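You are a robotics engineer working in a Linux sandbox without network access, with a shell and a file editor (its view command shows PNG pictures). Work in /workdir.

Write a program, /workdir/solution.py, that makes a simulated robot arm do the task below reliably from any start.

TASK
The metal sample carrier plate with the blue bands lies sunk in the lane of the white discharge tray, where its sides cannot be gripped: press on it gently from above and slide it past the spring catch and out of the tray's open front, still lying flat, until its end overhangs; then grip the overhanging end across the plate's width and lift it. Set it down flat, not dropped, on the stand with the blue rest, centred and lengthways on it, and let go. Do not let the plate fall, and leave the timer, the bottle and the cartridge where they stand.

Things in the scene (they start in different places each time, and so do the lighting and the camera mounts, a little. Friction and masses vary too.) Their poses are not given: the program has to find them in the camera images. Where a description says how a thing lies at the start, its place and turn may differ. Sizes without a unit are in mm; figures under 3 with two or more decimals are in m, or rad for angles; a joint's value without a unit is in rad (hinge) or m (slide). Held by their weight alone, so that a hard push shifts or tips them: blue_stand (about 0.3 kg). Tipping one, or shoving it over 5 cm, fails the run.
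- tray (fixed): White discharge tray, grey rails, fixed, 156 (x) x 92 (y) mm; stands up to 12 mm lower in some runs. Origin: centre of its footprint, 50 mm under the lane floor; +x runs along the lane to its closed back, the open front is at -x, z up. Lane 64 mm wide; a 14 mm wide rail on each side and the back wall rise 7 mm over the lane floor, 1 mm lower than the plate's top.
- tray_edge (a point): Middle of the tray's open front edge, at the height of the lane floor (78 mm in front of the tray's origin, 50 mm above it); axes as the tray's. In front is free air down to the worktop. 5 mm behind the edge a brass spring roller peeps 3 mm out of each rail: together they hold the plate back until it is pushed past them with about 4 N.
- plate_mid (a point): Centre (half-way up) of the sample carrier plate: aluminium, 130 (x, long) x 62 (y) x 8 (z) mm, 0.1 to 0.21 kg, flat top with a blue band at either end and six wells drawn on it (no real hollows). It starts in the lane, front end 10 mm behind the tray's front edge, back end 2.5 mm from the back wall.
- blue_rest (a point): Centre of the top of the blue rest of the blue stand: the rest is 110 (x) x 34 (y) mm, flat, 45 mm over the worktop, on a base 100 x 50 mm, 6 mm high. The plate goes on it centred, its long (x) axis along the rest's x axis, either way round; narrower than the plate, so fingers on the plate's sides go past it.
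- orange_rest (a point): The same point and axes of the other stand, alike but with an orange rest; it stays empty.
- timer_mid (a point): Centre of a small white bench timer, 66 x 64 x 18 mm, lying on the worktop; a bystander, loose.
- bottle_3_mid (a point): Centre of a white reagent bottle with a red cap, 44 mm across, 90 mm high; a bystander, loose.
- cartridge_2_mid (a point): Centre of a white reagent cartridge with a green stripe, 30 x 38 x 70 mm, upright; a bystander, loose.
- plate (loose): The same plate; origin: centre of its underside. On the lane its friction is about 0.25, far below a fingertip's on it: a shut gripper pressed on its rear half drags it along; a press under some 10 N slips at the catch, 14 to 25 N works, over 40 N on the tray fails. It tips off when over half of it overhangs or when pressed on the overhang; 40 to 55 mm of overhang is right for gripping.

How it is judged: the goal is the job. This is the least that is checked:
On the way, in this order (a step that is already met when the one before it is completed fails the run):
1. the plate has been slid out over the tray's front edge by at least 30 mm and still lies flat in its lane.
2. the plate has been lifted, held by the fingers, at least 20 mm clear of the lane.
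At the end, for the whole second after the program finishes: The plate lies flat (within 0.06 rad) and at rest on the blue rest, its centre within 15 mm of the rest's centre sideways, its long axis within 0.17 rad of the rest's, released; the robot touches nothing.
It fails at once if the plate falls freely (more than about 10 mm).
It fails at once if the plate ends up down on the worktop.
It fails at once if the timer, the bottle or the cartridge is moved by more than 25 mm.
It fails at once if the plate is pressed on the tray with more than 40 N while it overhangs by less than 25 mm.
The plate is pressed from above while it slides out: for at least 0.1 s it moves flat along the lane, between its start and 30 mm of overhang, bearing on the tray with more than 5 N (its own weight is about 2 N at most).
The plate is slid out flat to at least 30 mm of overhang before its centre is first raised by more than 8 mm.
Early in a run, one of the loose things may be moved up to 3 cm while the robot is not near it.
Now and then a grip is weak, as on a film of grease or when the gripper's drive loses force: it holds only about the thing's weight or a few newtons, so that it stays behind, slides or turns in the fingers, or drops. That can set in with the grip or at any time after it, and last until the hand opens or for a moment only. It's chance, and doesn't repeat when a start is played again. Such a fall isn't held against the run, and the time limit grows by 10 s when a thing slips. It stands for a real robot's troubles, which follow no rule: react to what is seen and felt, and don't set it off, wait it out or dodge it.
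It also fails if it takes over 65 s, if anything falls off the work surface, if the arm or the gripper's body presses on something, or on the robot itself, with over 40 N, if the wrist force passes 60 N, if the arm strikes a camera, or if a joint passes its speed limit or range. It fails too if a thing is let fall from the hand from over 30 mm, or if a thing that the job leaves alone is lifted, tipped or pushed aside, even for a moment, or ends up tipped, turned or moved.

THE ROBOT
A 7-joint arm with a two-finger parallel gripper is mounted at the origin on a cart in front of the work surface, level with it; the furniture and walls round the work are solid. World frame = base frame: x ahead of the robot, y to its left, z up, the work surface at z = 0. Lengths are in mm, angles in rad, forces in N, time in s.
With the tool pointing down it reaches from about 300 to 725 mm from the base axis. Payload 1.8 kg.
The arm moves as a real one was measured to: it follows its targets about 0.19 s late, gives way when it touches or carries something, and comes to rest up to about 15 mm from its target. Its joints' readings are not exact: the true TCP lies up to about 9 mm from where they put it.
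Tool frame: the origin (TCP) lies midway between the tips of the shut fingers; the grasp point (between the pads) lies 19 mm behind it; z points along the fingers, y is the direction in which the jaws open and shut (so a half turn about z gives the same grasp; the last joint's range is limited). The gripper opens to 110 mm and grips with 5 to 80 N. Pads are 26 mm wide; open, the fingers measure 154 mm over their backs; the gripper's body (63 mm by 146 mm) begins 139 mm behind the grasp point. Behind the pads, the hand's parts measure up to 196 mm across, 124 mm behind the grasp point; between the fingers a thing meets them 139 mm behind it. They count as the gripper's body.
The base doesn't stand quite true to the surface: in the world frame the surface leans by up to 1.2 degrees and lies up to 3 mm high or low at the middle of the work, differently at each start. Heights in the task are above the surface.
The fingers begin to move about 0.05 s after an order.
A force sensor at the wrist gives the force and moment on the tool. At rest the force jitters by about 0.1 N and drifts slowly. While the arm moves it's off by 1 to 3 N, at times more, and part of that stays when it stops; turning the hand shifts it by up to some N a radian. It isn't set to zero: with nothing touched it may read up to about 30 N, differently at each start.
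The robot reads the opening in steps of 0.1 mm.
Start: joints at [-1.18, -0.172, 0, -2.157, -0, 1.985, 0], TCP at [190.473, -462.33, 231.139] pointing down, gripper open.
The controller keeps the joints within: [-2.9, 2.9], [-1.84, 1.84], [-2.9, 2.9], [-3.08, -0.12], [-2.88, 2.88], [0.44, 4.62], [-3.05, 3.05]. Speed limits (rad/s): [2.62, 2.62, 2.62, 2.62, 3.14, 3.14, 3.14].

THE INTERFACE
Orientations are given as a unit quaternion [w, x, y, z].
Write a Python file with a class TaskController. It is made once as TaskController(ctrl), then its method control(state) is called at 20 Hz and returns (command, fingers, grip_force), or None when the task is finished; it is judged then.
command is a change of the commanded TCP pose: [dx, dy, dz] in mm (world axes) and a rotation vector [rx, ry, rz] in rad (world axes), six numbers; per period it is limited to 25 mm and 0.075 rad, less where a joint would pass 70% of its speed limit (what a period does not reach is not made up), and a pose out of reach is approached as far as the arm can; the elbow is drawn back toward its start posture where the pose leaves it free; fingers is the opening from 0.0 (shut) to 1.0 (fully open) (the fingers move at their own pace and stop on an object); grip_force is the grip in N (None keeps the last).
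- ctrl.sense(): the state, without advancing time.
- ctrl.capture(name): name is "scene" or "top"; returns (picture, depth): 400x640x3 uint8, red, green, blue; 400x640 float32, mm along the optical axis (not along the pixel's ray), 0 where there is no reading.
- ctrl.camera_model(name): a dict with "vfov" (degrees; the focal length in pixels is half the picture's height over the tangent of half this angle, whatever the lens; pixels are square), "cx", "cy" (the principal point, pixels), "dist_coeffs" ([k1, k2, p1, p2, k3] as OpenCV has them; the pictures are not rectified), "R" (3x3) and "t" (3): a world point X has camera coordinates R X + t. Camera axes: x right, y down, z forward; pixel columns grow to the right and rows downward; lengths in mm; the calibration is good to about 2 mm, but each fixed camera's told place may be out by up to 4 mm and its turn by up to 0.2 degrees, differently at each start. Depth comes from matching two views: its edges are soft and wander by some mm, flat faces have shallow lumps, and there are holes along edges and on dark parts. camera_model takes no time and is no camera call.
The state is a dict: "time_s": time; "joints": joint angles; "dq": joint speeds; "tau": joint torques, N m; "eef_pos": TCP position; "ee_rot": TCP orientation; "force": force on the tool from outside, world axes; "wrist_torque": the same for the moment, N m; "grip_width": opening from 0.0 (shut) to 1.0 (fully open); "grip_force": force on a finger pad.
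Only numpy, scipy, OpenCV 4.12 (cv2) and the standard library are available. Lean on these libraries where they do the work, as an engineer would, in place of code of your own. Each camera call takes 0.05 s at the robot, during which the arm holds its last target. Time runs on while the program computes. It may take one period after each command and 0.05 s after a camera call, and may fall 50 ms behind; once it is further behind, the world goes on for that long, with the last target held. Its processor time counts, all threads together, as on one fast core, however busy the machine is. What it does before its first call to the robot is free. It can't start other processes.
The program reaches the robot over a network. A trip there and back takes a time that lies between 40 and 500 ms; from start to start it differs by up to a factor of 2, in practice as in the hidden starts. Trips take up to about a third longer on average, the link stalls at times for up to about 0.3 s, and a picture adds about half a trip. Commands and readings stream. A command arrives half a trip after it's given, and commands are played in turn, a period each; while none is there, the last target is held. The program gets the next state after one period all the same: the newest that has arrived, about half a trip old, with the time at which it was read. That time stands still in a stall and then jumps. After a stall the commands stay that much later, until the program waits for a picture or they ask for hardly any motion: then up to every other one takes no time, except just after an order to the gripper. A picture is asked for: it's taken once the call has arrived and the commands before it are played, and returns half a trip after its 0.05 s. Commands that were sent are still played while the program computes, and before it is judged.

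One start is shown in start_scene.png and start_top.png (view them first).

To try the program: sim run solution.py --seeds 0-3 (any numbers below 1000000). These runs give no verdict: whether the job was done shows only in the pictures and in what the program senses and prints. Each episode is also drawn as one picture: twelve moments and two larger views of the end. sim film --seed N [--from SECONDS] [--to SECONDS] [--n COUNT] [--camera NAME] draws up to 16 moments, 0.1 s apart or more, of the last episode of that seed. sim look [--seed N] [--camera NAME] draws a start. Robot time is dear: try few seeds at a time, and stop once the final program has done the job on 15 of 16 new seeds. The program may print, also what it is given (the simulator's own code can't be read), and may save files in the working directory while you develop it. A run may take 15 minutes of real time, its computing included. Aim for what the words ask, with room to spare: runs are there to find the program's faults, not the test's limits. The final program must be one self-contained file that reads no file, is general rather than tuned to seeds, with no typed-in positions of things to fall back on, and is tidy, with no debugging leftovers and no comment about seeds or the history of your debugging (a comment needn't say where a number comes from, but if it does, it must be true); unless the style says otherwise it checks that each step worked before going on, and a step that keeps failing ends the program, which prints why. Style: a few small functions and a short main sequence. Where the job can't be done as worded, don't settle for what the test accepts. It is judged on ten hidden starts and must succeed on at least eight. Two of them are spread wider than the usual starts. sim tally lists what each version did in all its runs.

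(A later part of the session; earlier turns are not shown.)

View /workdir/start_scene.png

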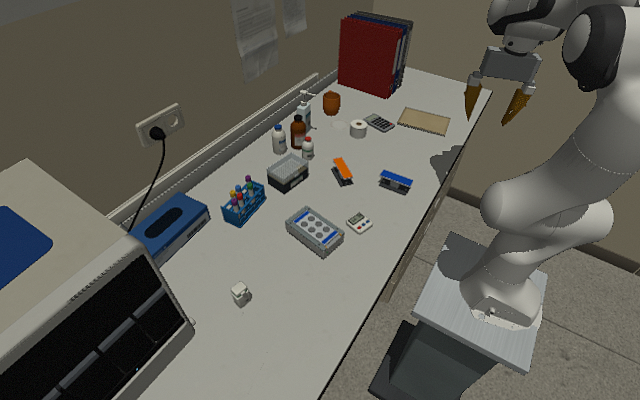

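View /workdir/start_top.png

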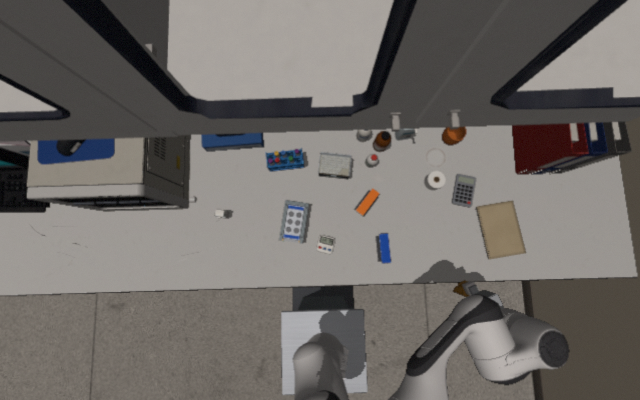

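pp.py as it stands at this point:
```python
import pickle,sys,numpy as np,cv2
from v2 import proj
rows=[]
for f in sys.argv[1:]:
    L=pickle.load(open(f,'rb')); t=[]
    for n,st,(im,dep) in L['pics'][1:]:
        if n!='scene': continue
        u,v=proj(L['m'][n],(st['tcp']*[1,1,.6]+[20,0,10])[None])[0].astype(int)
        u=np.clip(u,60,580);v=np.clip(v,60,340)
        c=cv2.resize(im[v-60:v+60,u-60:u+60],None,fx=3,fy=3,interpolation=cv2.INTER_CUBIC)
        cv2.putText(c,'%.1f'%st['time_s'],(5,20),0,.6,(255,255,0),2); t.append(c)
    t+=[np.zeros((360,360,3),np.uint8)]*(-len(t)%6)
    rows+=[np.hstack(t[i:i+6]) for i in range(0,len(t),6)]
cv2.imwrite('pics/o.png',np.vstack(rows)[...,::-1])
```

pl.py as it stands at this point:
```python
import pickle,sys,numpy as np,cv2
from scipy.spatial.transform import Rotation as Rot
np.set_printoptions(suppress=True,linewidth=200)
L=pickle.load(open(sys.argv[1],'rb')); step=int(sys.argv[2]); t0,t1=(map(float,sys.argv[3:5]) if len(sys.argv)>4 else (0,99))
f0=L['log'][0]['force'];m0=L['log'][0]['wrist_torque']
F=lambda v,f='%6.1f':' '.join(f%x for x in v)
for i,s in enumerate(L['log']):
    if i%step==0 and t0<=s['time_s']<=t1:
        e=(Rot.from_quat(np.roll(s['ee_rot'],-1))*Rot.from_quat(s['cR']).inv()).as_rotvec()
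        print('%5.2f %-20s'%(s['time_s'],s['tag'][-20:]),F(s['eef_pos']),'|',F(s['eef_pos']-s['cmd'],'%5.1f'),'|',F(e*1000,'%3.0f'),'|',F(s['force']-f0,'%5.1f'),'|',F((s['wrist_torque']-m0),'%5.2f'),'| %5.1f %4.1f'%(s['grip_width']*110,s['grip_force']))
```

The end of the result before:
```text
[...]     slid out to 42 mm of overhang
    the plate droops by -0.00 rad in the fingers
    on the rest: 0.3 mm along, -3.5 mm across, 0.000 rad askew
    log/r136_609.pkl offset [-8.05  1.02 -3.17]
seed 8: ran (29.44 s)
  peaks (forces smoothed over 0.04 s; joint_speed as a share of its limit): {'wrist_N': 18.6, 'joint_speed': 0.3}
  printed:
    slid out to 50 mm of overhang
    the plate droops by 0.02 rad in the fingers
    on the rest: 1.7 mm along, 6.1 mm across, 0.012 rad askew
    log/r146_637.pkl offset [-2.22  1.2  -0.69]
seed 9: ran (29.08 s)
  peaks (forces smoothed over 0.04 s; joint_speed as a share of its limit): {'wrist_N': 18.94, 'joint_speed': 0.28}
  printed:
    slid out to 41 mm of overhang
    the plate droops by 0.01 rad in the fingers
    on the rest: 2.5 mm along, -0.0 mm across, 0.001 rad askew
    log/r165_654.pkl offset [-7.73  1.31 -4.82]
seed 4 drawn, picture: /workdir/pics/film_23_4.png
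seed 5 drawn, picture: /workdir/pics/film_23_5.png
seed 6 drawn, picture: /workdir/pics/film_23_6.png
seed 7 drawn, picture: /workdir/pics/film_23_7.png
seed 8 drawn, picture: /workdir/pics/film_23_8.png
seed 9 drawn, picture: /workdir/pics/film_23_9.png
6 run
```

```bash
cd /workdir; python3 pp.py log/r162_630.pkl log/r185_640.pkl log/r136_609.pkl log/r146_637.pkl; python3 pl.py log/r136_609.pkl 4 3 22;  python3 pl.py log/r146_637.pkl 4 18 30; python3 pl.py log/r185_640.pkl 5 14 30
```

View /workdir/pics/o.png

```text
 3.07 slide_.move           425.8  198.3  174.7 | -30.2 -64.7  11.0 | -11 -14 -83 |  -0.3   0.5  -0.0 |  0.13  0.02 -0.02 |   0.4  0.0
 3.27 slide_.move           441.6  240.2  170.2 | -21.9 -43.1   8.4 |  -7  -6 -50 |  -0.4   0.2   0.2 |  0.10 -0.01 -0.02 |   0.4  0.0
 3.47 slide_.move           453.0  270.8  165.7 | -12.1 -17.1   5.0 |   0   1 -15 |  -1.0   0.7   0.1 |  0.14 -0.04 -0.02 |   0.4  0.0
 3.67 slide_.move           459.5  285.6  161.9 |  -5.6  -2.3  15.1 |   8   7   3 |  -1.0   0.9  -0.2 |  0.12 -0.03 -0.01 |   0.4  0.0
 3.87 slide_.move           461.7  286.0  156.2 |  -3.4  -1.9  35.6 |   5  12   5 |  -1.4   0.3   0.5 |  0.00  0.00 -0.01 |   0.4  0.0
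 4.07 slide_.move           466.3  287.8  140.2 |   1.1  -0.2  45.9 |   5   9   4 |  -0.7   0.8   0.3 |  0.06 -0.05 -0.00 |   0.4  0.0
 4.27 slide_.move           467.3  288.7  111.3 |   2.2   0.8  30.8 |   6  10   4 |  -0.7   0.4  -0.4 |  0.04 -0.04 -0.01 |   0.4  0.0
 4.47 slide_.wait           465.6  289.0   86.9 |   0.5   1.1   7.0 |   5  17   3 |  -0.5   0.5  -1.2 |  0.04 -0.05 -0.01 |   0.4  0.0
 4.67 slide_.wait           465.0  289.2   79.5 |  -0.1   1.3  -0.3 |   2  19   3 |  -1.2   0.1   0.2 |  0.01 -0.02  0.00 |   0.4  0.0
 4.87 slide_.press_         466.1  289.5   78.8 |   1.0   1.6   3.2 |   0  15   5 |  -1.2   0.6   0.3 |  0.06 -0.03 -0.01 |   0.4  0.0
 5.07 slide_.press_         467.4  289.2   78.0 |   2.3   1.3   7.9 |  -2  10   5 |  -1.2   0.3   0.2 |  0.06 -0.04 -0.00 |   0.4  0.0
 5.27 slide_.press_         467.7  288.2   74.7 |   2.5   0.3  10.3 |  -3   5   4 |  -0.9   0.3   0.6 |  0.07 -0.02 -0.01 |   0.4  0.0
 5.47 slide_.press_         466.5  286.8   70.1 |   1.4  -1.1  11.2 |  -5   2   4 |  -0.8   0.6   0.1 |  0.06 -0.01 -0.01 |   0.4  0.0
 5.67 slide_.press_         465.7  286.3   64.9 |   0.5  -1.6  11.6 |  -5   0   4 |  -0.8   0.1  -0.1 |  0.07 -0.01 -0.01 |   0.4  0.0
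 5.87 slide_.press_         465.9  286.4   63.6 |   0.7  -1.6  13.9 |  -7  -2   4 |  -3.1  -0.5   9.0 | -0.24  0.87 -0.01 |   0.4  4.4
 6.07 slide_.press_         465.9  286.4   63.4 |   0.8  -1.5  16.4 | -10  -4   5 |  -4.2  -0.8  11.5 | -0.35  1.15 -0.00 |   0.4  5.6
 6.27 slide_.press_         465.9  286.4   63.3 |   0.8  -1.5  18.4 | -12  -6   6 |  -4.8  -0.9  13.1 | -0.36  1.39 -0.01 |   0.4  6.4
 6.47 slide_.press_         466.8  286.7   63.4 |   1.6  -1.2  20.2 | -14  -9   7 |  -4.6  -0.6  13.1 | -0.26  1.30 -0.02 |   0.4  6.4
 6.67 slide_.press_         467.6  286.9   63.3 |   2.5  -1.0  21.9 | -14 -12   7 |  -4.8  -0.4  14.3 | -0.24  1.40 -0.01 |   0.4  6.9
 6.87 slide_.press_         467.8  287.0   63.2 |   8.7  -1.3  22.9 | -16 -14   8 |  -5.7  -0.4  15.9 | -0.31  1.62 -0.02 |   0.4  7.8
 7.07 slide_.press_         467.6  287.1   63.2 |  16.5  -1.6  23.7 | -17 -16   9 |  -4.3  -1.5  16.3 | -0.61  1.19 -0.02 |   0.4  8.1
 7.27 slide_.press_         467.2  287.2   63.2 |  24.1  -1.9  24.6 | -14 -26   9 |  -1.6  -2.0  16.0 | -0.79  0.25 -0.02 |   0.4  7.8
 7.47 slide_.press_         466.8  287.5   63.2 |  31.6  -2.1  25.8 |  -9 -38   8 |   1.1  -2.7  14.9 | -0.96 -0.70 -0.03 |   0.4  7.4
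 7.67 slide_.press_         466.0  287.8   63.2 |  38.8  -2.2  27.0 |  -4 -50   7 |   2.8  -2.5  15.1 | -0.98 -1.30 -0.06 |   0.4  7.5
 7.87 slide_.press_         463.0  288.4   63.2 |  43.8  -2.0  28.4 |  -0 -58   6 |   5.1  -3.1  14.4 | -1.17 -2.09 -0.08 |   0.4  7.1
 8.07 slide_.press_         459.6  289.0   63.1 |  48.4  -1.8  29.4 |   3 -65   6 |   4.9  -3.4  15.4 | -1.20 -2.05 -0.09 |   0.4  7.7
 8.27 slide_.press_         451.2  289.6   62.9 |  48.0  -1.7  30.2 |   1 -65   7 |   4.4  -4.0  16.6 | -1.32 -1.91 -0.11 |   0.4  8.2
 8.47 slide_.press_         443.3  290.1   62.8 |  48.1  -1.6  30.8 |   0 -67   8 |   4.6  -3.5  16.7 | -1.31 -1.95 -0.10 |   0.4  8.4
 8.67 slide_.press_         436.2  290.6   62.7 |  49.0  -1.5  31.2 |   0 -69   8 |   4.7  -3.9  17.4 | -1.36 -2.02 -0.11 |   0.4  8.7
 8.87 slide_.press_         429.0  291.1   62.6 |  48.6  -1.4  31.6 |   1 -70   8 |   5.0  -4.0  17.4 | -1.43 -2.06 -0.12 |   0.4  8.8
 9.07 slide_.press_         421.7  291.6   62.5 |  45.9  -1.1  31.9 |   1 -71   8 |   4.5  -4.0  17.7 | -1.46 -2.08 -0.12 |   0.4  8.9
 9.27 slide_.press_         415.9  292.0   62.4 |  42.8  -0.9  32.2 |   2 -71   8 |   4.7  -4.3  17.5 | -1.45 -2.09 -0.12 |   0.4  9.0
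 9.47 slide_.press_         412.3  292.2   62.4 |  40.6  -0.7  32.5 |   3 -72   8 |   4.6  -4.3  17.9 | -1.43 -2.10 -0.12 |   0.4  9.0
 9.67 slide_.press_.move    410.6  292.3   62.3 |  37.5  -0.6  31.6 |   4 -72   8 |   4.7  -4.0  18.5 | -1.43 -2.11 -0.12 |   0.4  9.1
 9.87 slide_.press_.move    409.9  292.4   62.3 |  23.4   0.2  25.0 |   4 -73   7 |   4.5  -3.7  17.8 | -1.34 -1.98 -0.11 |   0.4  8.8
10.07 slide_.press_.move    410.4  292.3   62.6 |   7.1   1.0  17.1 |   7 -71   0 |   0.8  -2.0  14.6 | -0.68 -0.66 -0.06 |   0.4  7.2
10.27 slide_.press_.move    411.0  292.1   63.0 |   0.2   1.2  13.8 |  10 -64 -11 |  -2.7   0.2   9.4 |  0.03  0.61 -0.01 |   0.4  4.7
10.47 slide_.press_.wait    412.4  291.8   63.1 |   1.6   0.9  13.8 |   5 -48 -13 |  -3.9   0.2   8.6 |  0.00  1.10  0.01 |   0.4  4.3
10.80 slide_.rise.move      414.5  291.6   63.1 |   3.8   0.9  12.5 |   3 -43 -13 |  -4.2  -0.2   9.1 | -0.11  1.08 -0.00 |   0.4  4.6
11.00 slide_.rise.move      414.5  291.6   63.1 |   4.9   1.7   2.8 |   3 -43 -13 |  -3.6   0.3   8.2 | -0.03  1.01  0.01 |   0.4  4.2
11.20 slide_.rise.move      414.5  291.4   63.6 |   6.8   2.8 -12.1 |   2 -42 -13 |  -1.8   1.1   2.2 |  0.29  0.29 -0.00 |   0.4  1.0
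11.37 slide_.rise.move      414.4  289.1   64.6 |   8.3   1.7 -25.6 |  -3 -36 -14 |  -1.1   0.3  -0.6 |  0.05  0.09 -0.02 |   0.4  0.0
11.37 slide_.rise.move      414.4  289.1   64.6 |   9.2   2.3 -33.2 |  -3 -36 -14 |  -1.1   0.3  -0.6 |  0.05  0.09 -0.02 |   0.4  0.0
11.80 slide_.move           415.8  288.2   79.3 |   7.0   0.8 -15.8 |  -7 -35 -14 |  -1.0   0.1  -0.2 |  0.10  0.06 -0.02 |   0.4  0.0
11.93 slide_.move           414.6  287.4   82.2 |  -4.4  -1.8  -4.2 |  -9 -32 -14 |  -0.6   0.3  -0.5 |  0.08  0.09 -0.02 |   0.4  0.0
12.20 slide_.wait           414.1  286.9   92.1 |  -8.4  -2.9   8.7 |  -7 -34 -14 |  -1.0   0.3   0.4 |  0.07  0.10 -0.00 |   0.4  0.0
12.40 slide_.wait           414.8  285.7   91.8 |  -7.7  -4.1   8.5 |  -6 -32 -12 |  -1.4   0.4   0.2 |  0.07  0.10 -0.02 |   0.4  0.0
12.60 slide_.press_         417.8  283.7   87.2 |  -4.7  -6.1   5.2 |  -9 -25 -12 |  -0.7   0.2  -0.5 |  0.07  0.05 -0.02 |   0.4  0.0
12.80 slide_.press_         420.4  284.8   83.5 |  -2.1  -5.1   7.1 | -10 -19 -10 |  -0.9   0.4  -0.0 |  0.08  0.04 -0.02 |   0.4  0.0
13.00 slide_.press_         423.1  286.9   83.3 |   0.5  -2.9  12.5 |  -6 -18  -8 |  -0.8   0.4   0.1 |  0.09  0.03 -0.01 |   0.4  0.0
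13.20 slide_.press_         424.2  288.2   81.6 |   1.7  -1.6  16.4 |  -5 -14  -7 |  -0.9   0.2   0.2 |  0.08  0.01 -0.01 |   0.4  0.0
13.40 slide_.press_         422.8  288.1   76.2 |   0.3  -1.7  16.7 |  -8  -5  -5 |  -1.3   0.1  -0.0 |  0.08  0.01 -0.01 |   0.4  0.0
13.60 slide_.press_         421.0  287.6   70.6 |  -1.5  -2.2  16.6 | -12   5  -4 |  -0.8   0.2  -0.1 |  0.09 -0.01 -0.01 |   0.4  0.0
13.80 slide_.press_         419.8  287.4   65.5 |  -2.7  -2.4  17.1 | -14  11  -3 |  -0.8   0.4   0.3 |  0.09 -0.02 -0.01 |   0.4  0.0
14.00 slide_.press_         420.4  288.0   63.3 |  -2.2  -1.8  19.6 | -13  12  -2 |  -2.5  -0.9   4.5 | -0.37  0.49 -0.00 |   0.4  2.2
14.20 slide_.press_         420.4  288.0   63.0 |  -2.1  -1.8  23.4 | -12  13  -2 |  -3.2  -1.7   7.7 | -0.60  0.81  0.00 |   0.4  3.9
14.40 slide_.press_         420.4  288.1   62.8 |  -2.1  -1.7  26.2 | -12  13  -1 |  -4.1  -2.3  10.8 | -0.83  1.18  0.00 |   0.4  5.4
14.60 slide_.press_         420.5  288.1   62.7 |  -2.1  -1.7  28.2 | -11  13  -1 |  -5.2  -2.9  13.4 | -1.04  1.47  0.02 |   0.4  6.8
14.80 slide_.press_         420.5  288.1   62.6 |  -1.4  -1.7  29.5 | -11  13  -1 |  -5.5  -3.4  15.5 | -1.19  1.69  0.01 |   0.4  7.8
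15.00 slide_.press_         420.5  288.1   62.5 |   1.3  -1.9  30.3 | -11  13  -1 |  -6.0  -3.7  16.7 | -1.30  1.84  0.02 |   0.4  8.5
15.20 slide_.press_         420.5  288.1   62.4 |   4.0  -2.0  30.8 | -11  13  -1 |  -6.1  -3.8  17.6 | -1.37  1.93  0.02 |   0.4  9.0
15.40 slide_.press_         420.4  288.2   62.3 |   6.7  -2.1  30.9 | -11  13  -1 |  -6.2  -4.6  19.3 | -1.66  1.87  0.04 |   0.4  9.8
15.60 slide_.press_         420.4  288.3   62.2 |   9.3  -2.2  30.4 | -11  13  -1 |  -6.0  -5.5  21.2 | -1.95  1.85  0.04 |   0.4 10.7
15.80 slide_.press_         420.3  288.3   62.1 |  11.9  -2.3  29.3 | -11  13  -1 |  -5.6  -6.1  22.1 | -2.17  1.73  0.05 |   0.4 11.3
16.00 slide_.press_         420.2  288.3   62.1 |  14.4  -2.4  28.3 |  -9  10  -0 |  -4.6  -6.3  22.1 | -2.25  1.37  0.05 |   0.4 11.1
16.20 slide_.press_         420.0  288.4   62.2 |  16.9  -2.5  27.6 |  -7   7   0 |  -3.5  -6.5  20.9 | -2.27  0.99  0.05 |   0.4 10.5
16.40 slide_.press_         419.9  288.5   62.2 |  19.3  -2.5  27.2 |  -5   3   0 |  -2.6  -6.7  20.1 | -2.29  0.60  0.03 |   0.4 10.1
16.60 slide_.press_         419.8  288.5   62.3 |  21.7  -2.6  27.1 |  -3   0   1 |  -1.4  -6.7  19.3 | -2.39  0.22  0.03 |   0.4  9.7
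16.80 slide_.press_         419.7  288.6   62.3 |  24.0  -2.7  27.2 |  -1  -3   1 |  -0.4  -6.8  18.7 | -2.42 -0.12  0.02 |   0.4  9.4
17.00 slide_.press_         419.5  288.7   62.3 |  26.4  -2.7  27.4 |   1  -6   1 |   0.6  -7.4  18.4 | -2.49 -0.45  0.01 |   0.4  9.2
17.20 slide_.press_         419.3  288.9   62.3 |  28.5  -2.6  27.8 |   3  -9   2 |   1.4  -7.3  18.0 | -2.53 -0.73  0.01 |   0.4  9.1
17.40 slide_.press_         419.2  288.9   62.3 |  30.7  -2.7  28.2 |   5 -12   2 |   1.9  -7.7  17.9 | -2.62 -1.01 -0.02 |   0.4  9.0
17.60 slide_.press_         419.0  289.0   62.3 |  32.8  -2.7  28.6 |   8 -16   3 |   2.9  -7.7  17.8 | -2.64 -1.26 -0.03 |   0.4  8.9
17.80 slide_.press_         418.9  289.1   62.3 |  34.9  -2.8  29.0 |  10 -19   3 |   3.6  -8.0  17.8 | -2.79 -1.58 -0.05 |   0.4  8.9
18.00 slide_.press_         418.5  289.6   62.3 |  36.6  -2.4  29.5 |  12 -22   4 |   4.2  -7.8  18.0 | -2.70 -1.73 -0.06 |   0.4  8.9
18.20 slide_.press_         417.7  290.6   62.3 |  37.8  -1.5  29.9 |  14 -25   7 |   4.2  -7.4  17.9 | -2.49 -1.78 -0.07 |   0.4  8.9
18.40 slide_.press_         416.5  292.1   62.3 |  38.2  -0.1  30.2 |  16 -27  10 |   4.4  -7.1  18.0 | -2.40 -1.90 -0.08 |   0.4  8.9
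18.60 slide_.press_         415.6  293.1   62.3 |  38.6   0.8  30.7 |  18 -30  12 |   4.8  -7.0  17.7 | -2.30 -2.01 -0.09 |   0.4  8.9
18.80 slide_.press_         414.8  294.0   62.3 |  39.0   1.6  31.1 |  19 -32  12 |   5.3  -6.5  17.9 | -2.24 -2.12 -0.11 |   0.4  9.0
19.00 slide_.press_         414.0  294.7   62.3 |  39.4   2.3  31.4 |  20 -34  12 |   5.1  -6.8  17.6 | -2.18 -2.16 -0.11 |   0.4  9.0
19.20 slide_.press_.move    413.3  295.1   62.3 |  34.7   2.9  29.5 |  21 -35  12 |   5.5  -6.6  17.9 | -2.20 -2.16 -0.11 |   0.4  9.1
19.40 slide_.press_.move    412.3  295.2   62.2 |  18.4   3.8  22.0 |  22 -35  12 |   5.4  -6.9  18.3 | -2.24 -2.19 -0.12 |   0.4  9.3
19.60 slide_.press_.move    411.7  295.2   62.3 |   2.5   4.7  14.7 |  22 -36  12 |   5.0  -6.1  17.6 | -2.13 -2.07 -0.11 |   0.4  8.9
19.80 slide_.press_.wait    412.2  295.1   62.6 |  -1.2   4.8  12.9 |  22 -36  11 |   0.7  -3.7  14.4 | -1.21 -0.62 -0.06 |   0.4  7.4
20.00 slide_.press_.wait    412.9  294.8   63.0 |  -0.6   4.5  13.3 |  20 -33   9 |  -2.8  -1.2   9.5 | -0.41  0.59 -0.01 |   0.4  4.8
20.43 slide_.rise.move      414.2  294.6   63.0 |   1.1   4.5  10.4 |  10 -12   1 |  -4.5  -1.6   9.3 | -0.55  1.31  0.02 |   0.4  4.8
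20.63 slide_.rise.move      414.2  294.6   63.1 |   2.4   5.5  -1.0 |   9 -11   1 |  -3.9  -1.2   7.6 | -0.42  1.05  0.02 |   0.4  3.8
20.83 slide_.rise.move      414.6  294.7   63.8 |   4.7   6.9 -15.9 |   9 -11   1 |  -1.0   0.5   0.4 |  0.04  0.09 -0.01 |   0.4  0.2
21.03 slide_.rise.move      415.9  294.7   67.5 |   7.5   8.0 -25.4 |   6  -7  -0 |  -0.9   0.3  -0.6 |  0.04  0.02 -0.02 |   0.4  0.0
21.23 slide_.rise.move      416.7  295.1   79.1 |   8.9   8.9 -18.9 |   4  -5  -1 |  -0.9   0.4  -0.1 |  0.06  0.00 -0.01 |   0.4  0.0
21.43 pick_u.move           416.4  294.9   90.9 |  21.1   7.2  -7.1 |   6  -7  -0 |  -1.0   0.1   0.3 |  0.06  0.01 -0.01 |   7.2  0.0
21.63 pick_u.move           414.7  295.0   94.6 |  47.5   4.0  -3.4 |   6  -7   2 |  -0.3   0.3  -0.2 |  0.03 -0.08 -0.01 |  78.9  0.0
21.83 pick_u.move           397.2  298.0   92.6 |  52.5   4.4  -5.4 |   3   1  16 |  -0.5  -0.2   0.3 |  0.03 -0.09 -0.00 |  87.9  0.0
18.12 put_do.move           444.4  229.8  160.0 |   8.5   3.2 -34.4 |   1 -15  -1 |   3.3   0.7  -0.3 | -0.14  0.27 -0.04 |  58.8 50.0
18.32 put_do.move           444.4  229.8  186.6 |   8.5  12.6  -7.7 |   5 -22   5 |   2.7   0.5  -0.0 | -0.16  0.30 -0.03 |  58.8 50.0
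18.52 put_do.move           444.4  227.3  190.4 |   8.4  37.8  -3.9 |   5 -22  17 |   2.4   1.2  -1.1 | -0.10  0.37 -0.02 |  58.8 50.0
18.72 put_do.move           447.0  213.0  188.7 |  10.8  67.0  -5.6 |   5 -14  32 |   3.2   1.8  -1.5 |  0.00  0.28 -0.03 |  58.8 50.0
18.92 put_do.move           449.6  178.5  187.3 |  13.0  88.3  -7.1 |  10  -6  40 |   3.0   2.2  -1.9 | -0.06  0.24 -0.03 |  58.8 50.0
19.11 put_do.move           450.7  129.5  187.9 |  13.8 103.0  -6.5 |  18  -1  45 |   2.3   1.2  -0.7 | -0.11  0.24 -0.04 |  58.8 50.0
19.32 put_do.move           450.9   63.5  189.1 |  13.7 103.4  -5.3 |  20  -3  45 |   3.8   0.8  -1.2 | -0.17  0.24 -0.03 |  58.8 50.0
19.52 put_do.move           449.8   -4.4  189.8 |  12.2  99.3  -4.6 |  20  -7  43 |   3.9   0.9  -1.4 | -0.21  0.27 -0.03 |  58.8 50.0
19.72 put_do.move           444.3  -69.7  188.5 |   6.4  89.8  -5.9 |  23  -8  38 |   2.8   1.0  -0.5 | -0.27  0.27 -0.04 |  58.8 50.0
19.92 put_do.move           438.2 -126.6  190.3 |   0.1  76.4  -4.1 |  28 -17  30 |   2.7   0.3  -1.0 | -0.27  0.35 -0.04 |  58.8 50.0
20.11 put_do.move           436.8 -174.4  192.5 |  -1.5  56.2  -1.9 |  21 -22  21 |   2.9  -0.2  -0.3 | -0.27  0.34 -0.04 |  58.8 50.0
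20.31 put_do.move           436.2 -213.1  192.1 |  -2.1  27.0  -2.3 |   6 -17  10 |   2.7  -0.9  -0.5 | -0.26  0.32 -0.04 |  58.8 50.0
20.52 put_do.wait           436.8 -234.7  190.5 |  -1.5   5.4  -3.9 |  -2 -11   1 |   2.4  -0.4  -1.7 | -0.24  0.29 -0.04 |  58.8 50.0
20.71 put_do.wait           438.1 -238.4  189.5 |  -0.2   1.7  -4.9 |  -3  -9  -0 |   2.6   0.5  -1.6 | -0.15  0.28 -0.04 |  58.8 50.0
21.07 put_do.move           439.4 -236.6  189.9 |  -3.6   4.4   4.4 |  -4  -9  52 |   2.4   0.6  -1.1 | -0.10  0.30 -0.03 |  58.8 50.0
21.27 put_do.move           439.0 -235.9  188.0 | -15.8   7.1  25.0 |   1  -7 172 |   2.6  -0.1  -0.8 | -0.12  0.28 -0.02 |  58.8 50.0
21.47 put_do.move           441.4 -234.5  175.3 | -26.8  10.8  38.0 |  12   1 235 |   1.7  -0.2  -0.7 | -0.11  0.33 -0.02 |  58.8 50.0
21.67 put_do.move           453.7 -235.6  150.4 | -23.3  11.3  29.7 |  12   2 197 |   2.0   0.6  -1.2 | -0.09  0.22 -0.03 |  58.8 50.0
21.86 put_do.move           464.3 -237.3  126.0 | -13.9   9.8   9.8 |  12  10  95 |   1.8  -0.3  -1.9 | -0.07  0.14 -0.03 |  58.8 50.0
22.07 put_do.move           469.7 -239.4  113.0 |  -8.5   7.8  12.0 |  12  18  40 |   2.5  -0.1  -2.1 | -0.06  0.14 -0.03 |  58.8 50.0
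22.27 put_do.move           473.0 -241.9  108.0 |  -5.3   5.2  28.4 |  11  13  26 |   1.5   0.2  -0.9 | -0.04  0.18 -0.04 |  58.8 50.0
22.47 put_do.move           477.8 -245.5   93.2 |  -0.5   1.6  28.9 |   8   7  18 |   2.1  -0.3  -1.2 | -0.06  0.15 -0.04 |  58.8 50.0
22.67 put_do.wait           479.3 -247.0   71.3 |   1.1   0.2   9.1 |   7  10  12 |   2.1   0.3  -1.7 | -0.04  0.16 -0.02 |  58.8 50.0
22.87 put_do.wait           478.9 -247.3   59.6 |   0.7  -0.2  -2.6 |   7  15  11 |   1.9  -0.2  -2.2 | -0.03  0.16 -0.03 |  58.8 50.0
23.06 put_do.set_do.lower   479.6 -247.7   59.1 |   1.4  -0.6   0.2 |   8  12  10 |   1.6   0.1  -1.5 | -0.04  0.15 -0.03 |  58.8 50.0
23.26 put_do.set_do.lower   480.7 -248.0   59.0 |   2.4  -0.8   3.3 |   8   8   8 |   2.0  -0.1  -1.3 | -0.04  0.16 -0.04 |  58.8 50.0
23.47 put_do.set_do.lower   480.5 -247.3   56.8 |   2.3  -0.2   4.5 |   8   5   7 |   1.8  -0.1  -1.3 | -0.03  0.18 -0.03 |  58.8 50.0
23.67 put_do.set_do.lower   479.5 -246.4   54.0 |   1.2   0.8   4.9 |   8   3   5 |   1.7   0.0  -1.1 | -0.04  0.20 -0.03 |  58.8 50.0
23.87 put_do.set_do.lower   478.8 -245.8   51.1 |   0.6   1.3   5.3 |   8   1   3 |   1.7  -0.3  -1.4 | -0.02  0.20 -0.02 |  58.8 50.0
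24.06 put_do.set_do.lower   478.6 -245.7   48.0 |   0.4   1.4   5.5 |   8   0   2 |   2.1  -0.4  -1.6 | -0.03  0.20 -0.03 |  58.8 50.0
24.26 put_do.set_do.lower   478.6 -245.7   44.7 |   0.4   1.4   5.4 |   8  -1   1 |   1.8   0.1  -1.4 | -0.03  0.20 -0.03 |  58.8 50.0
24.47 put_do.set_do.lower   478.7 -245.8   41.3 |   0.5   1.4   5.3 |   9  -2  -0 |   2.2   0.0  -1.0 | -0.02  0.20 -0.02 |  58.8 50.0
24.67 o.set_do.finger.wait  478.8 -245.8   38.1 |   0.6   1.3   4.5 |   9  -2  -1 |   1.4   0.4   1.9 |  0.09  0.42 -0.03 |  58.8 50.0
24.87 o.set_do.finger.wait  479.6 -246.1   37.7 |   1.4   1.1   4.1 |   8  -5  -2 |   1.1   0.2   1.8 |  0.02  0.39 -0.04 |  60.4  6.0
25.07 o.set_do.finger.wait  479.8 -246.1   37.7 |   1.6   1.0   4.2 |   9  -6  -3 |   1.2   0.1   1.7 | -0.00  0.43 -0.04 |  60.4  6.0
25.26 o.set_do.finger.wait  480.0 -246.1   37.7 |   1.7   1.0   5.0 |  10  -7  -4 |   1.2   0.1   2.2 | -0.03  0.45 -0.02 |  60.4  6.0
25.46 o.set_do.finger.wait  480.4 -246.1   37.6 |   2.2   1.0   4.8 |  10  -8  -4 |   1.9   0.1   0.1 | -0.05  0.15 -0.03 |  72.9  0.0
25.67 o.set_do.finger.wait  481.0 -245.7   36.2 |   2.7   1.5   3.4 |  10  -9  -4 |   1.9  -0.1   0.2 | -0.04  0.16 -0.03 |  78.0  0.0
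25.86 rise.move             481.0 -245.4   35.8 |   3.0   1.6   1.7 |  11  -9  -4 |   1.8  -0.3   0.2 | -0.03  0.16 -0.02 |  78.0  0.0
26.07 rise.move             481.1 -245.3   35.8 |   4.4   1.0  -7.8 |  12  -9  -5 |   1.7  -0.2   0.1 | -0.05  0.15 -0.02 |  78.0  0.0
26.27 rise.move             481.4 -245.3   36.1 |   6.8  -0.0 -21.9 |  12 -10  -5 |   1.8  -0.1  -0.5 | -0.03  0.18 -0.03 |  78.0  0.0
26.47 rise.move             485.3 -246.6   43.8 |  12.5  -2.3 -27.0 |   7 -23  -6 |   2.0  -0.3  -0.3 | -0.05  0.15 -0.03 |  78.0  0.0
26.67 rise.move             486.7 -246.5   58.5 |  14.7  -2.6 -17.3 |   5 -33  -6 |   1.8   0.6   0.2 | -0.03  0.20 -0.03 |  78.0  0.0
26.87 move                  486.0 -245.9   70.6 |  14.0  -2.0 -17.8 |   4 -36  -6 |   1.8   0.3   0.5 | -0.04  0.22 -0.03 |  78.0  0.0
27.06 move                  484.8 -245.3   75.7 |  12.8  -1.4 -45.0 |   5 -35  -6 |   1.7  -0.4  -0.6 | -0.04  0.20 -0.03 |  78.0  0.0
27.27 move                  482.1 -243.4   93.9 |  10.1   0.6 -65.3 |  10 -28  -5 |   1.9   0.2  -0.8 | -0.04  0.22 -0.03 |  78.0  0.0
27.46 move                  482.9 -243.2  131.3 |  10.9   0.8 -56.4 |  11 -29  -4 |   2.1   0.2   0.0 | -0.05  0.20 -0.03 |  78.0  0.0
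27.67 wait                  483.4 -243.2  172.9 |  11.4   0.8 -21.9 |  10 -36  -4 |   1.3   0.5   1.4 | -0.04  0.23 -0.02 |  78.0  0.0
27.87 wait                  483.4 -243.2  193.0 |  11.4   0.7  -1.8 |   7 -42  -4 |   1.7  -0.1   1.6 | -0.05  0.24 -0.03 |  78.0  0.0
14.02 pick_u.lower          442.1  154.5   68.5 |  -1.9  -1.1   9.9 |  -8  -3   2 |  -2.1  -0.7   0.1 | -0.06  0.04 -0.09 |  88.0  0.0
14.27 pick_u.lower          443.4  155.6   63.3 |  -0.7   0.0  11.0 |  -6  -3   1 |  -2.0  -0.5   0.1 | -0.05  0.03 -0.10 |  88.0  0.0
14.52 pick_u.lower          443.9  156.2   56.3 |  -0.2   0.6  10.2 |  -5  -2  -0 |  -2.1  -0.3   0.5 | -0.06  0.03 -0.09 |  88.0  0.0
14.77 pick_u.lower          444.1  156.2   50.0 |   0.0   0.6   9.9 |  -4  -1  -2 |  -2.1  -0.2   0.3 | -0.06  0.03 -0.08 |  88.0  0.0
15.01 pick_u.lower          444.1  156.1   44.1 |   0.0   0.5   7.5 |  -3  -1  -3 |  -1.9  -0.4   0.1 | -0.05  0.02 -0.09 |  88.0  0.0
15.27 pick_u.finger.wait    444.0  156.0   39.7 |  -0.1   0.4   4.3 |  -3   0  -4 |  -1.9  -0.2   0.0 | -0.06  0.03 -0.09 |  88.0  0.0
15.52 pick_u.finger.wait    444.0  156.1   38.4 |  -0.0   0.5   3.1 |  -2   1  -5 |  -2.6  -0.6   2.1 | -0.15  0.26 -0.09 |  58.8 49.9
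15.76 pick_u.rise.move      444.1  156.2   38.4 |   0.1   0.6   2.8 |  -2   0  -5 |  -2.2  -0.3   1.0 | -0.08  0.11 -0.07 |  57.5 30.3
16.02 pick_u.rise.move      444.1  156.2   38.4 |   1.7   1.1  -7.7 |  -2   0  -5 |  -2.1  -0.4   1.2 | -0.07  0.11 -0.07 |  57.5 30.3
16.27 pick_u.rise.move      444.6  156.4   39.3 |   4.9   2.4 -24.9 |  -2  -1  -5 |  -2.2  -0.4  -1.7 | -0.07  0.20 -0.08 |  57.5 30.3
16.52 pick_u.rise.move      446.9  157.0   51.2 |   9.2   3.6 -25.9 |   2 -13  -5 |  -1.7  -0.2  -1.6 | -0.06  0.11 -0.08 |  55.4 50.0
16.77 pick_u.wait           445.3  156.1   67.9 |   7.8   2.8 -10.6 |   2 -16  -5 |  -1.9  -0.8  -1.5 | -0.08  0.15 -0.08 |  55.3 50.0
17.05 put_do.move           445.3  156.1   72.7 |   7.8   2.9 -18.0 |   3 -19  -5 |  -2.0  -0.3  -1.4 | -0.06  0.15 -0.08 |  55.3 50.0
17.39 put_do.move           444.8  155.9   72.7 |   7.3   2.6 -59.3 |   3 -18  -5 |  -1.8   0.2  -1.9 | -0.05  0.12 -0.08 |  55.3 50.0
17.64 put_do.move           441.2  154.3   87.2 |   3.7   1.1 -89.2 |  -2  -7  -6 |  -2.5  -0.3  -3.0 | -0.07  0.15 -0.09 |  55.3 50.0
17.89 put_do.move           442.9  154.5  134.4 |   5.5   1.3 -60.8 |  -3  -8  -6 |  -1.1  -0.7  -0.9 | -0.06  0.10 -0.08 |  55.3 50.0
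18.14 put_do.move           443.7  154.7  179.3 |   9.5  18.0 -16.0 |  -0 -19  -7 |  -1.6  -0.8  -0.1 | -0.07  0.15 -0.09 |  55.3 50.0
18.39 put_do.move           443.3  153.2  191.1 |  18.4  63.1  -4.2 |   1 -23 -10 |  -2.0   0.1  -1.1 | -0.01  0.18 -0.08 |  55.4 50.0
18.64 put_do.move           441.6  134.6  189.0 |  30.0 112.4  -6.2 |   6 -10 -22 |  -1.7   0.9  -1.4 |  0.08  0.09 -0.09 |  55.4 50.0
18.89 put_do.move           433.7   81.2  188.5 |  37.3 135.5  -6.7 |  15  -0 -29 |  -2.1   0.3  -1.6 | -0.02  0.06 -0.09 |  55.4 50.0
19.14 put_do.move           419.5    4.5  190.2 |  37.0 129.6  -5.0 |  16  -1 -33 |  -3.1  -0.2  -1.6 | -0.13  0.11 -0.09 |  55.4 50.0
19.39 put_do.move           402.1  -73.6  191.3 |  29.9 103.1  -4.0 |  17  -6 -34 |  -2.1  -0.8  -1.2 | -0.18  0.16 -0.08 |  55.4 50.0
19.63 put_do.move           384.8 -136.6  190.0 |  17.2  63.2  -5.3 |  19  -9 -33 |  -2.0  -0.4  -1.3 | -0.25  0.22 -0.09 |  55.4 50.0
19.89 put_do.wait           370.1 -177.4  190.2 |   2.6  23.1  -5.1 |  24 -15 -30 |  -2.6  -1.0  -1.3 | -0.26  0.24 -0.09 |  55.4 50.0
20.14 put_do.move           366.2 -192.4  191.7 |  -1.7   8.1  -3.1 |  19 -16 -27 |  -1.9  -0.4  -1.0 | -0.20  0.21 -0.08 |  55.4 50.0
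20.66 put_do.move           364.2 -195.5  190.5 | -13.6   6.3  12.4 |   2  -3 -47 |  -2.0  -0.3  -1.2 | -0.12  0.14 -0.08 |  55.4 50.0
20.90 put_do.move           368.4 -195.0  182.1 | -27.3   9.2  34.0 |   5  -0 -77 |  -2.7  -0.0  -0.4 | -0.11  0.21 -0.06 |  55.4 50.0
21.16 put_do.move           386.8 -196.6  154.0 | -23.4   9.5  29.8 |   5  -4 -68 |  -2.3  -0.5  -1.3 | -0.13  0.13 -0.06 |  55.4 50.0
21.41 put_do.move           399.3 -197.4  123.9 | -13.5   9.1   6.4 |   6   6 -32 |  -1.8  -0.6  -1.9 | -0.14  0.10 -0.05 |  55.4 50.0
21.66 put_do.move           404.9 -200.0  113.6 |  -8.0   6.6  15.2 |   6  12 -18 |  -2.1  -0.3  -1.0 | -0.13  0.09 -0.04 |  55.4 50.0
21.91 put_do.move           410.5 -204.2  103.2 |  -2.3   2.3  26.5 |   4   4 -14 |  -2.1   0.0  -0.3 | -0.13  0.12 -0.05 |  55.4 50.0
22.15 put_do.wait           413.8 -206.7   81.5 |   0.9  -0.2   9.2 |   3   6 -10 |  -2.1  -1.3  -1.5 | -0.13  0.11 -0.06 |  55.4 50.0
22.41 put_do.set_do.lower   413.1 -207.0   69.8 |   0.2  -0.4  -1.5 |   4  14  -8 |  -2.1  -0.5  -1.7 | -0.12  0.11 -0.05 |  55.4 50.0
22.66 put_do.set_do.lower   414.0 -207.5   70.1 |   1.2  -1.0   3.2 |   3  11  -7 |  -2.4  -0.3  -1.6 | -0.11  0.11 -0.05 |  55.4 50.0
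22.91 put_do.set_do.lower   414.3 -207.2   68.2 |   1.5  -0.7   5.9 |   2   6  -5 |  -2.1  -0.3  -1.2 | -0.12  0.12 -0.05 |  55.4 50.0
23.16 put_do.set_do.lower   413.5 -206.6   63.6 |   0.6  -0.1   5.7 |   2   4  -4 |  -2.2  -0.6  -1.4 | -0.11  0.13 -0.04 |  55.4 50.0
23.41 put_do.set_do.lower   413.1 -206.4   59.0 |   0.2   0.1   5.6 |   2   4  -3 |  -2.2  -0.5  -1.2 | -0.13  0.13 -0.05 |  55.4 50.0
23.66 put_do.set_do.lower   413.0 -206.4   54.6 |   0.2   0.1   5.7 |   2   3  -2 |  -2.0  -0.5  -1.0 | -0.13  0.13 -0.04 |  55.4 50.0
23.91 put_do.set_do.lower   413.0 -206.4   50.1 |   0.1   0.1   5.7 |   2   2  -2 |  -2.1  -0.5  -1.3 | -0.11  0.12 -0.04 |  55.3 50.0
24.16 put_do.set_do.lower   413.5 -206.5   46.3 |   0.6  -0.0   6.3 |   1   0  -1 |  -2.1  -0.6  -0.4 | -0.09  0.11 -0.03 |  55.3 50.8
24.41 put_do.set_do.lower   414.0 -206.7   43.0 |   1.1  -0.2   7.5 |   1  -2  -1 |  -2.7  -0.6   0.1 | -0.06  0.11 -0.02 |  55.2 51.5
24.66 o.set_do.finger.wait  414.3 -206.9   40.7 |   1.5  -0.4   7.0 |   0  -4  -1 |  -2.9   0.0   2.5 |  0.05  0.35 -0.02 |  60.4  6.0
24.91 o.set_do.finger.wait  414.6 -206.9   40.0 |   1.8  -0.4   6.3 |   0  -5  -1 |  -1.9  -0.3   0.8 | -0.03  0.11 -0.02 |  60.4  6.0
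25.16 put_do.set_do.lower   414.7 -206.8   37.5 |   1.9  -0.3   5.4 |  -0  -4  -0 |  -2.0  -0.1   0.6 | -0.05  0.07 -0.04 |  60.4  6.0
25.41 put_do.set_do.lower   414.8 -206.7   36.6 |   2.0  -0.2   8.2 |   0  -4  -0 |  -2.2  -0.0   1.0 | -0.01  0.11 -0.03 |  60.4  6.0
25.65 put_do.set_do.lower   415.0 -206.6   33.3 |   2.1  -0.1   7.4 |   0  -5  -0 |  -2.1  -0.2   0.4 |  0.00  0.08 -0.03 |  60.4  6.0
25.91 o.set_do.finger.wait  414.9 -206.5   29.8 |   2.1   0.0   5.2 |   0  -4  -0 |  -2.1  -0.2   1.3 |  0.06  0.11 -0.02 |  59.5 12.9
26.16 o.set_do.finger.wait  414.8 -206.9   28.0 |   2.0  -0.3   3.4 |   0  -4  -1 |  -2.1  -0.6  -0.1 | -0.09  0.07 -0.04 |  77.6  0.0
26.41 rise.move             414.6 -207.0   27.5 |   1.8  -0.5   2.5 |   1  -3  -1 |  -2.1  -0.5   0.2 | -0.09  0.07 -0.03 |  78.0  0.0
26.66 rise.move             414.7 -206.9   27.5 |   3.4  -1.2  -7.8 |   1  -3  -1 |  -2.1  -0.3   0.1 | -0.09  0.07 -0.04 |  78.0  0.0
26.91 rise.move             415.6 -207.3   29.1 |   7.0  -2.9 -24.3 |  -1  -6  -1 |  -2.4  -0.4  -0.5 | -0.07  0.11 -0.04 |  78.0  0.0
27.16 rise.move             419.0 -208.6   43.1 |  12.3  -5.1 -23.1 |  -6 -21  -1 |  -1.6  -0.2  -0.2 | -0.07  0.09 -0.03 |  78.0  0.0
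27.41 move                  418.2 -207.6   60.1 |  11.6  -4.2 -14.4 |  -6 -26  -2 |  -2.3  -0.3   0.3 | -0.06  0.13 -0.03 |  78.0  0.0
27.66 move                  416.5 -206.6   67.8 |  10.0  -3.2 -43.9 |  -5 -26  -1 |  -1.5  -0.8  -0.7 | -0.09  0.12 -0.04 |  78.0  0.0
27.91 move                  414.5 -204.8   95.8 |   7.9  -1.5 -64.7 |   2 -17  -1 |  -2.1  -1.0  -1.4 | -0.08  0.12 -0.03 |  78.0  0.0
28.15 move                  416.3 -205.1  147.1 |   9.8  -1.7 -45.2 |   3 -22  -0 |  -2.2  -0.2   1.1 | -0.09  0.12 -0.02 |  78.0  0.0
28.41 wait                  416.6 -205.0  188.0 |  10.0  -1.6  -7.5 |  -0 -33   1 |  -1.9  -0.3   1.4 | -0.07  0.14 -0.03 |  78.0  0.0
```

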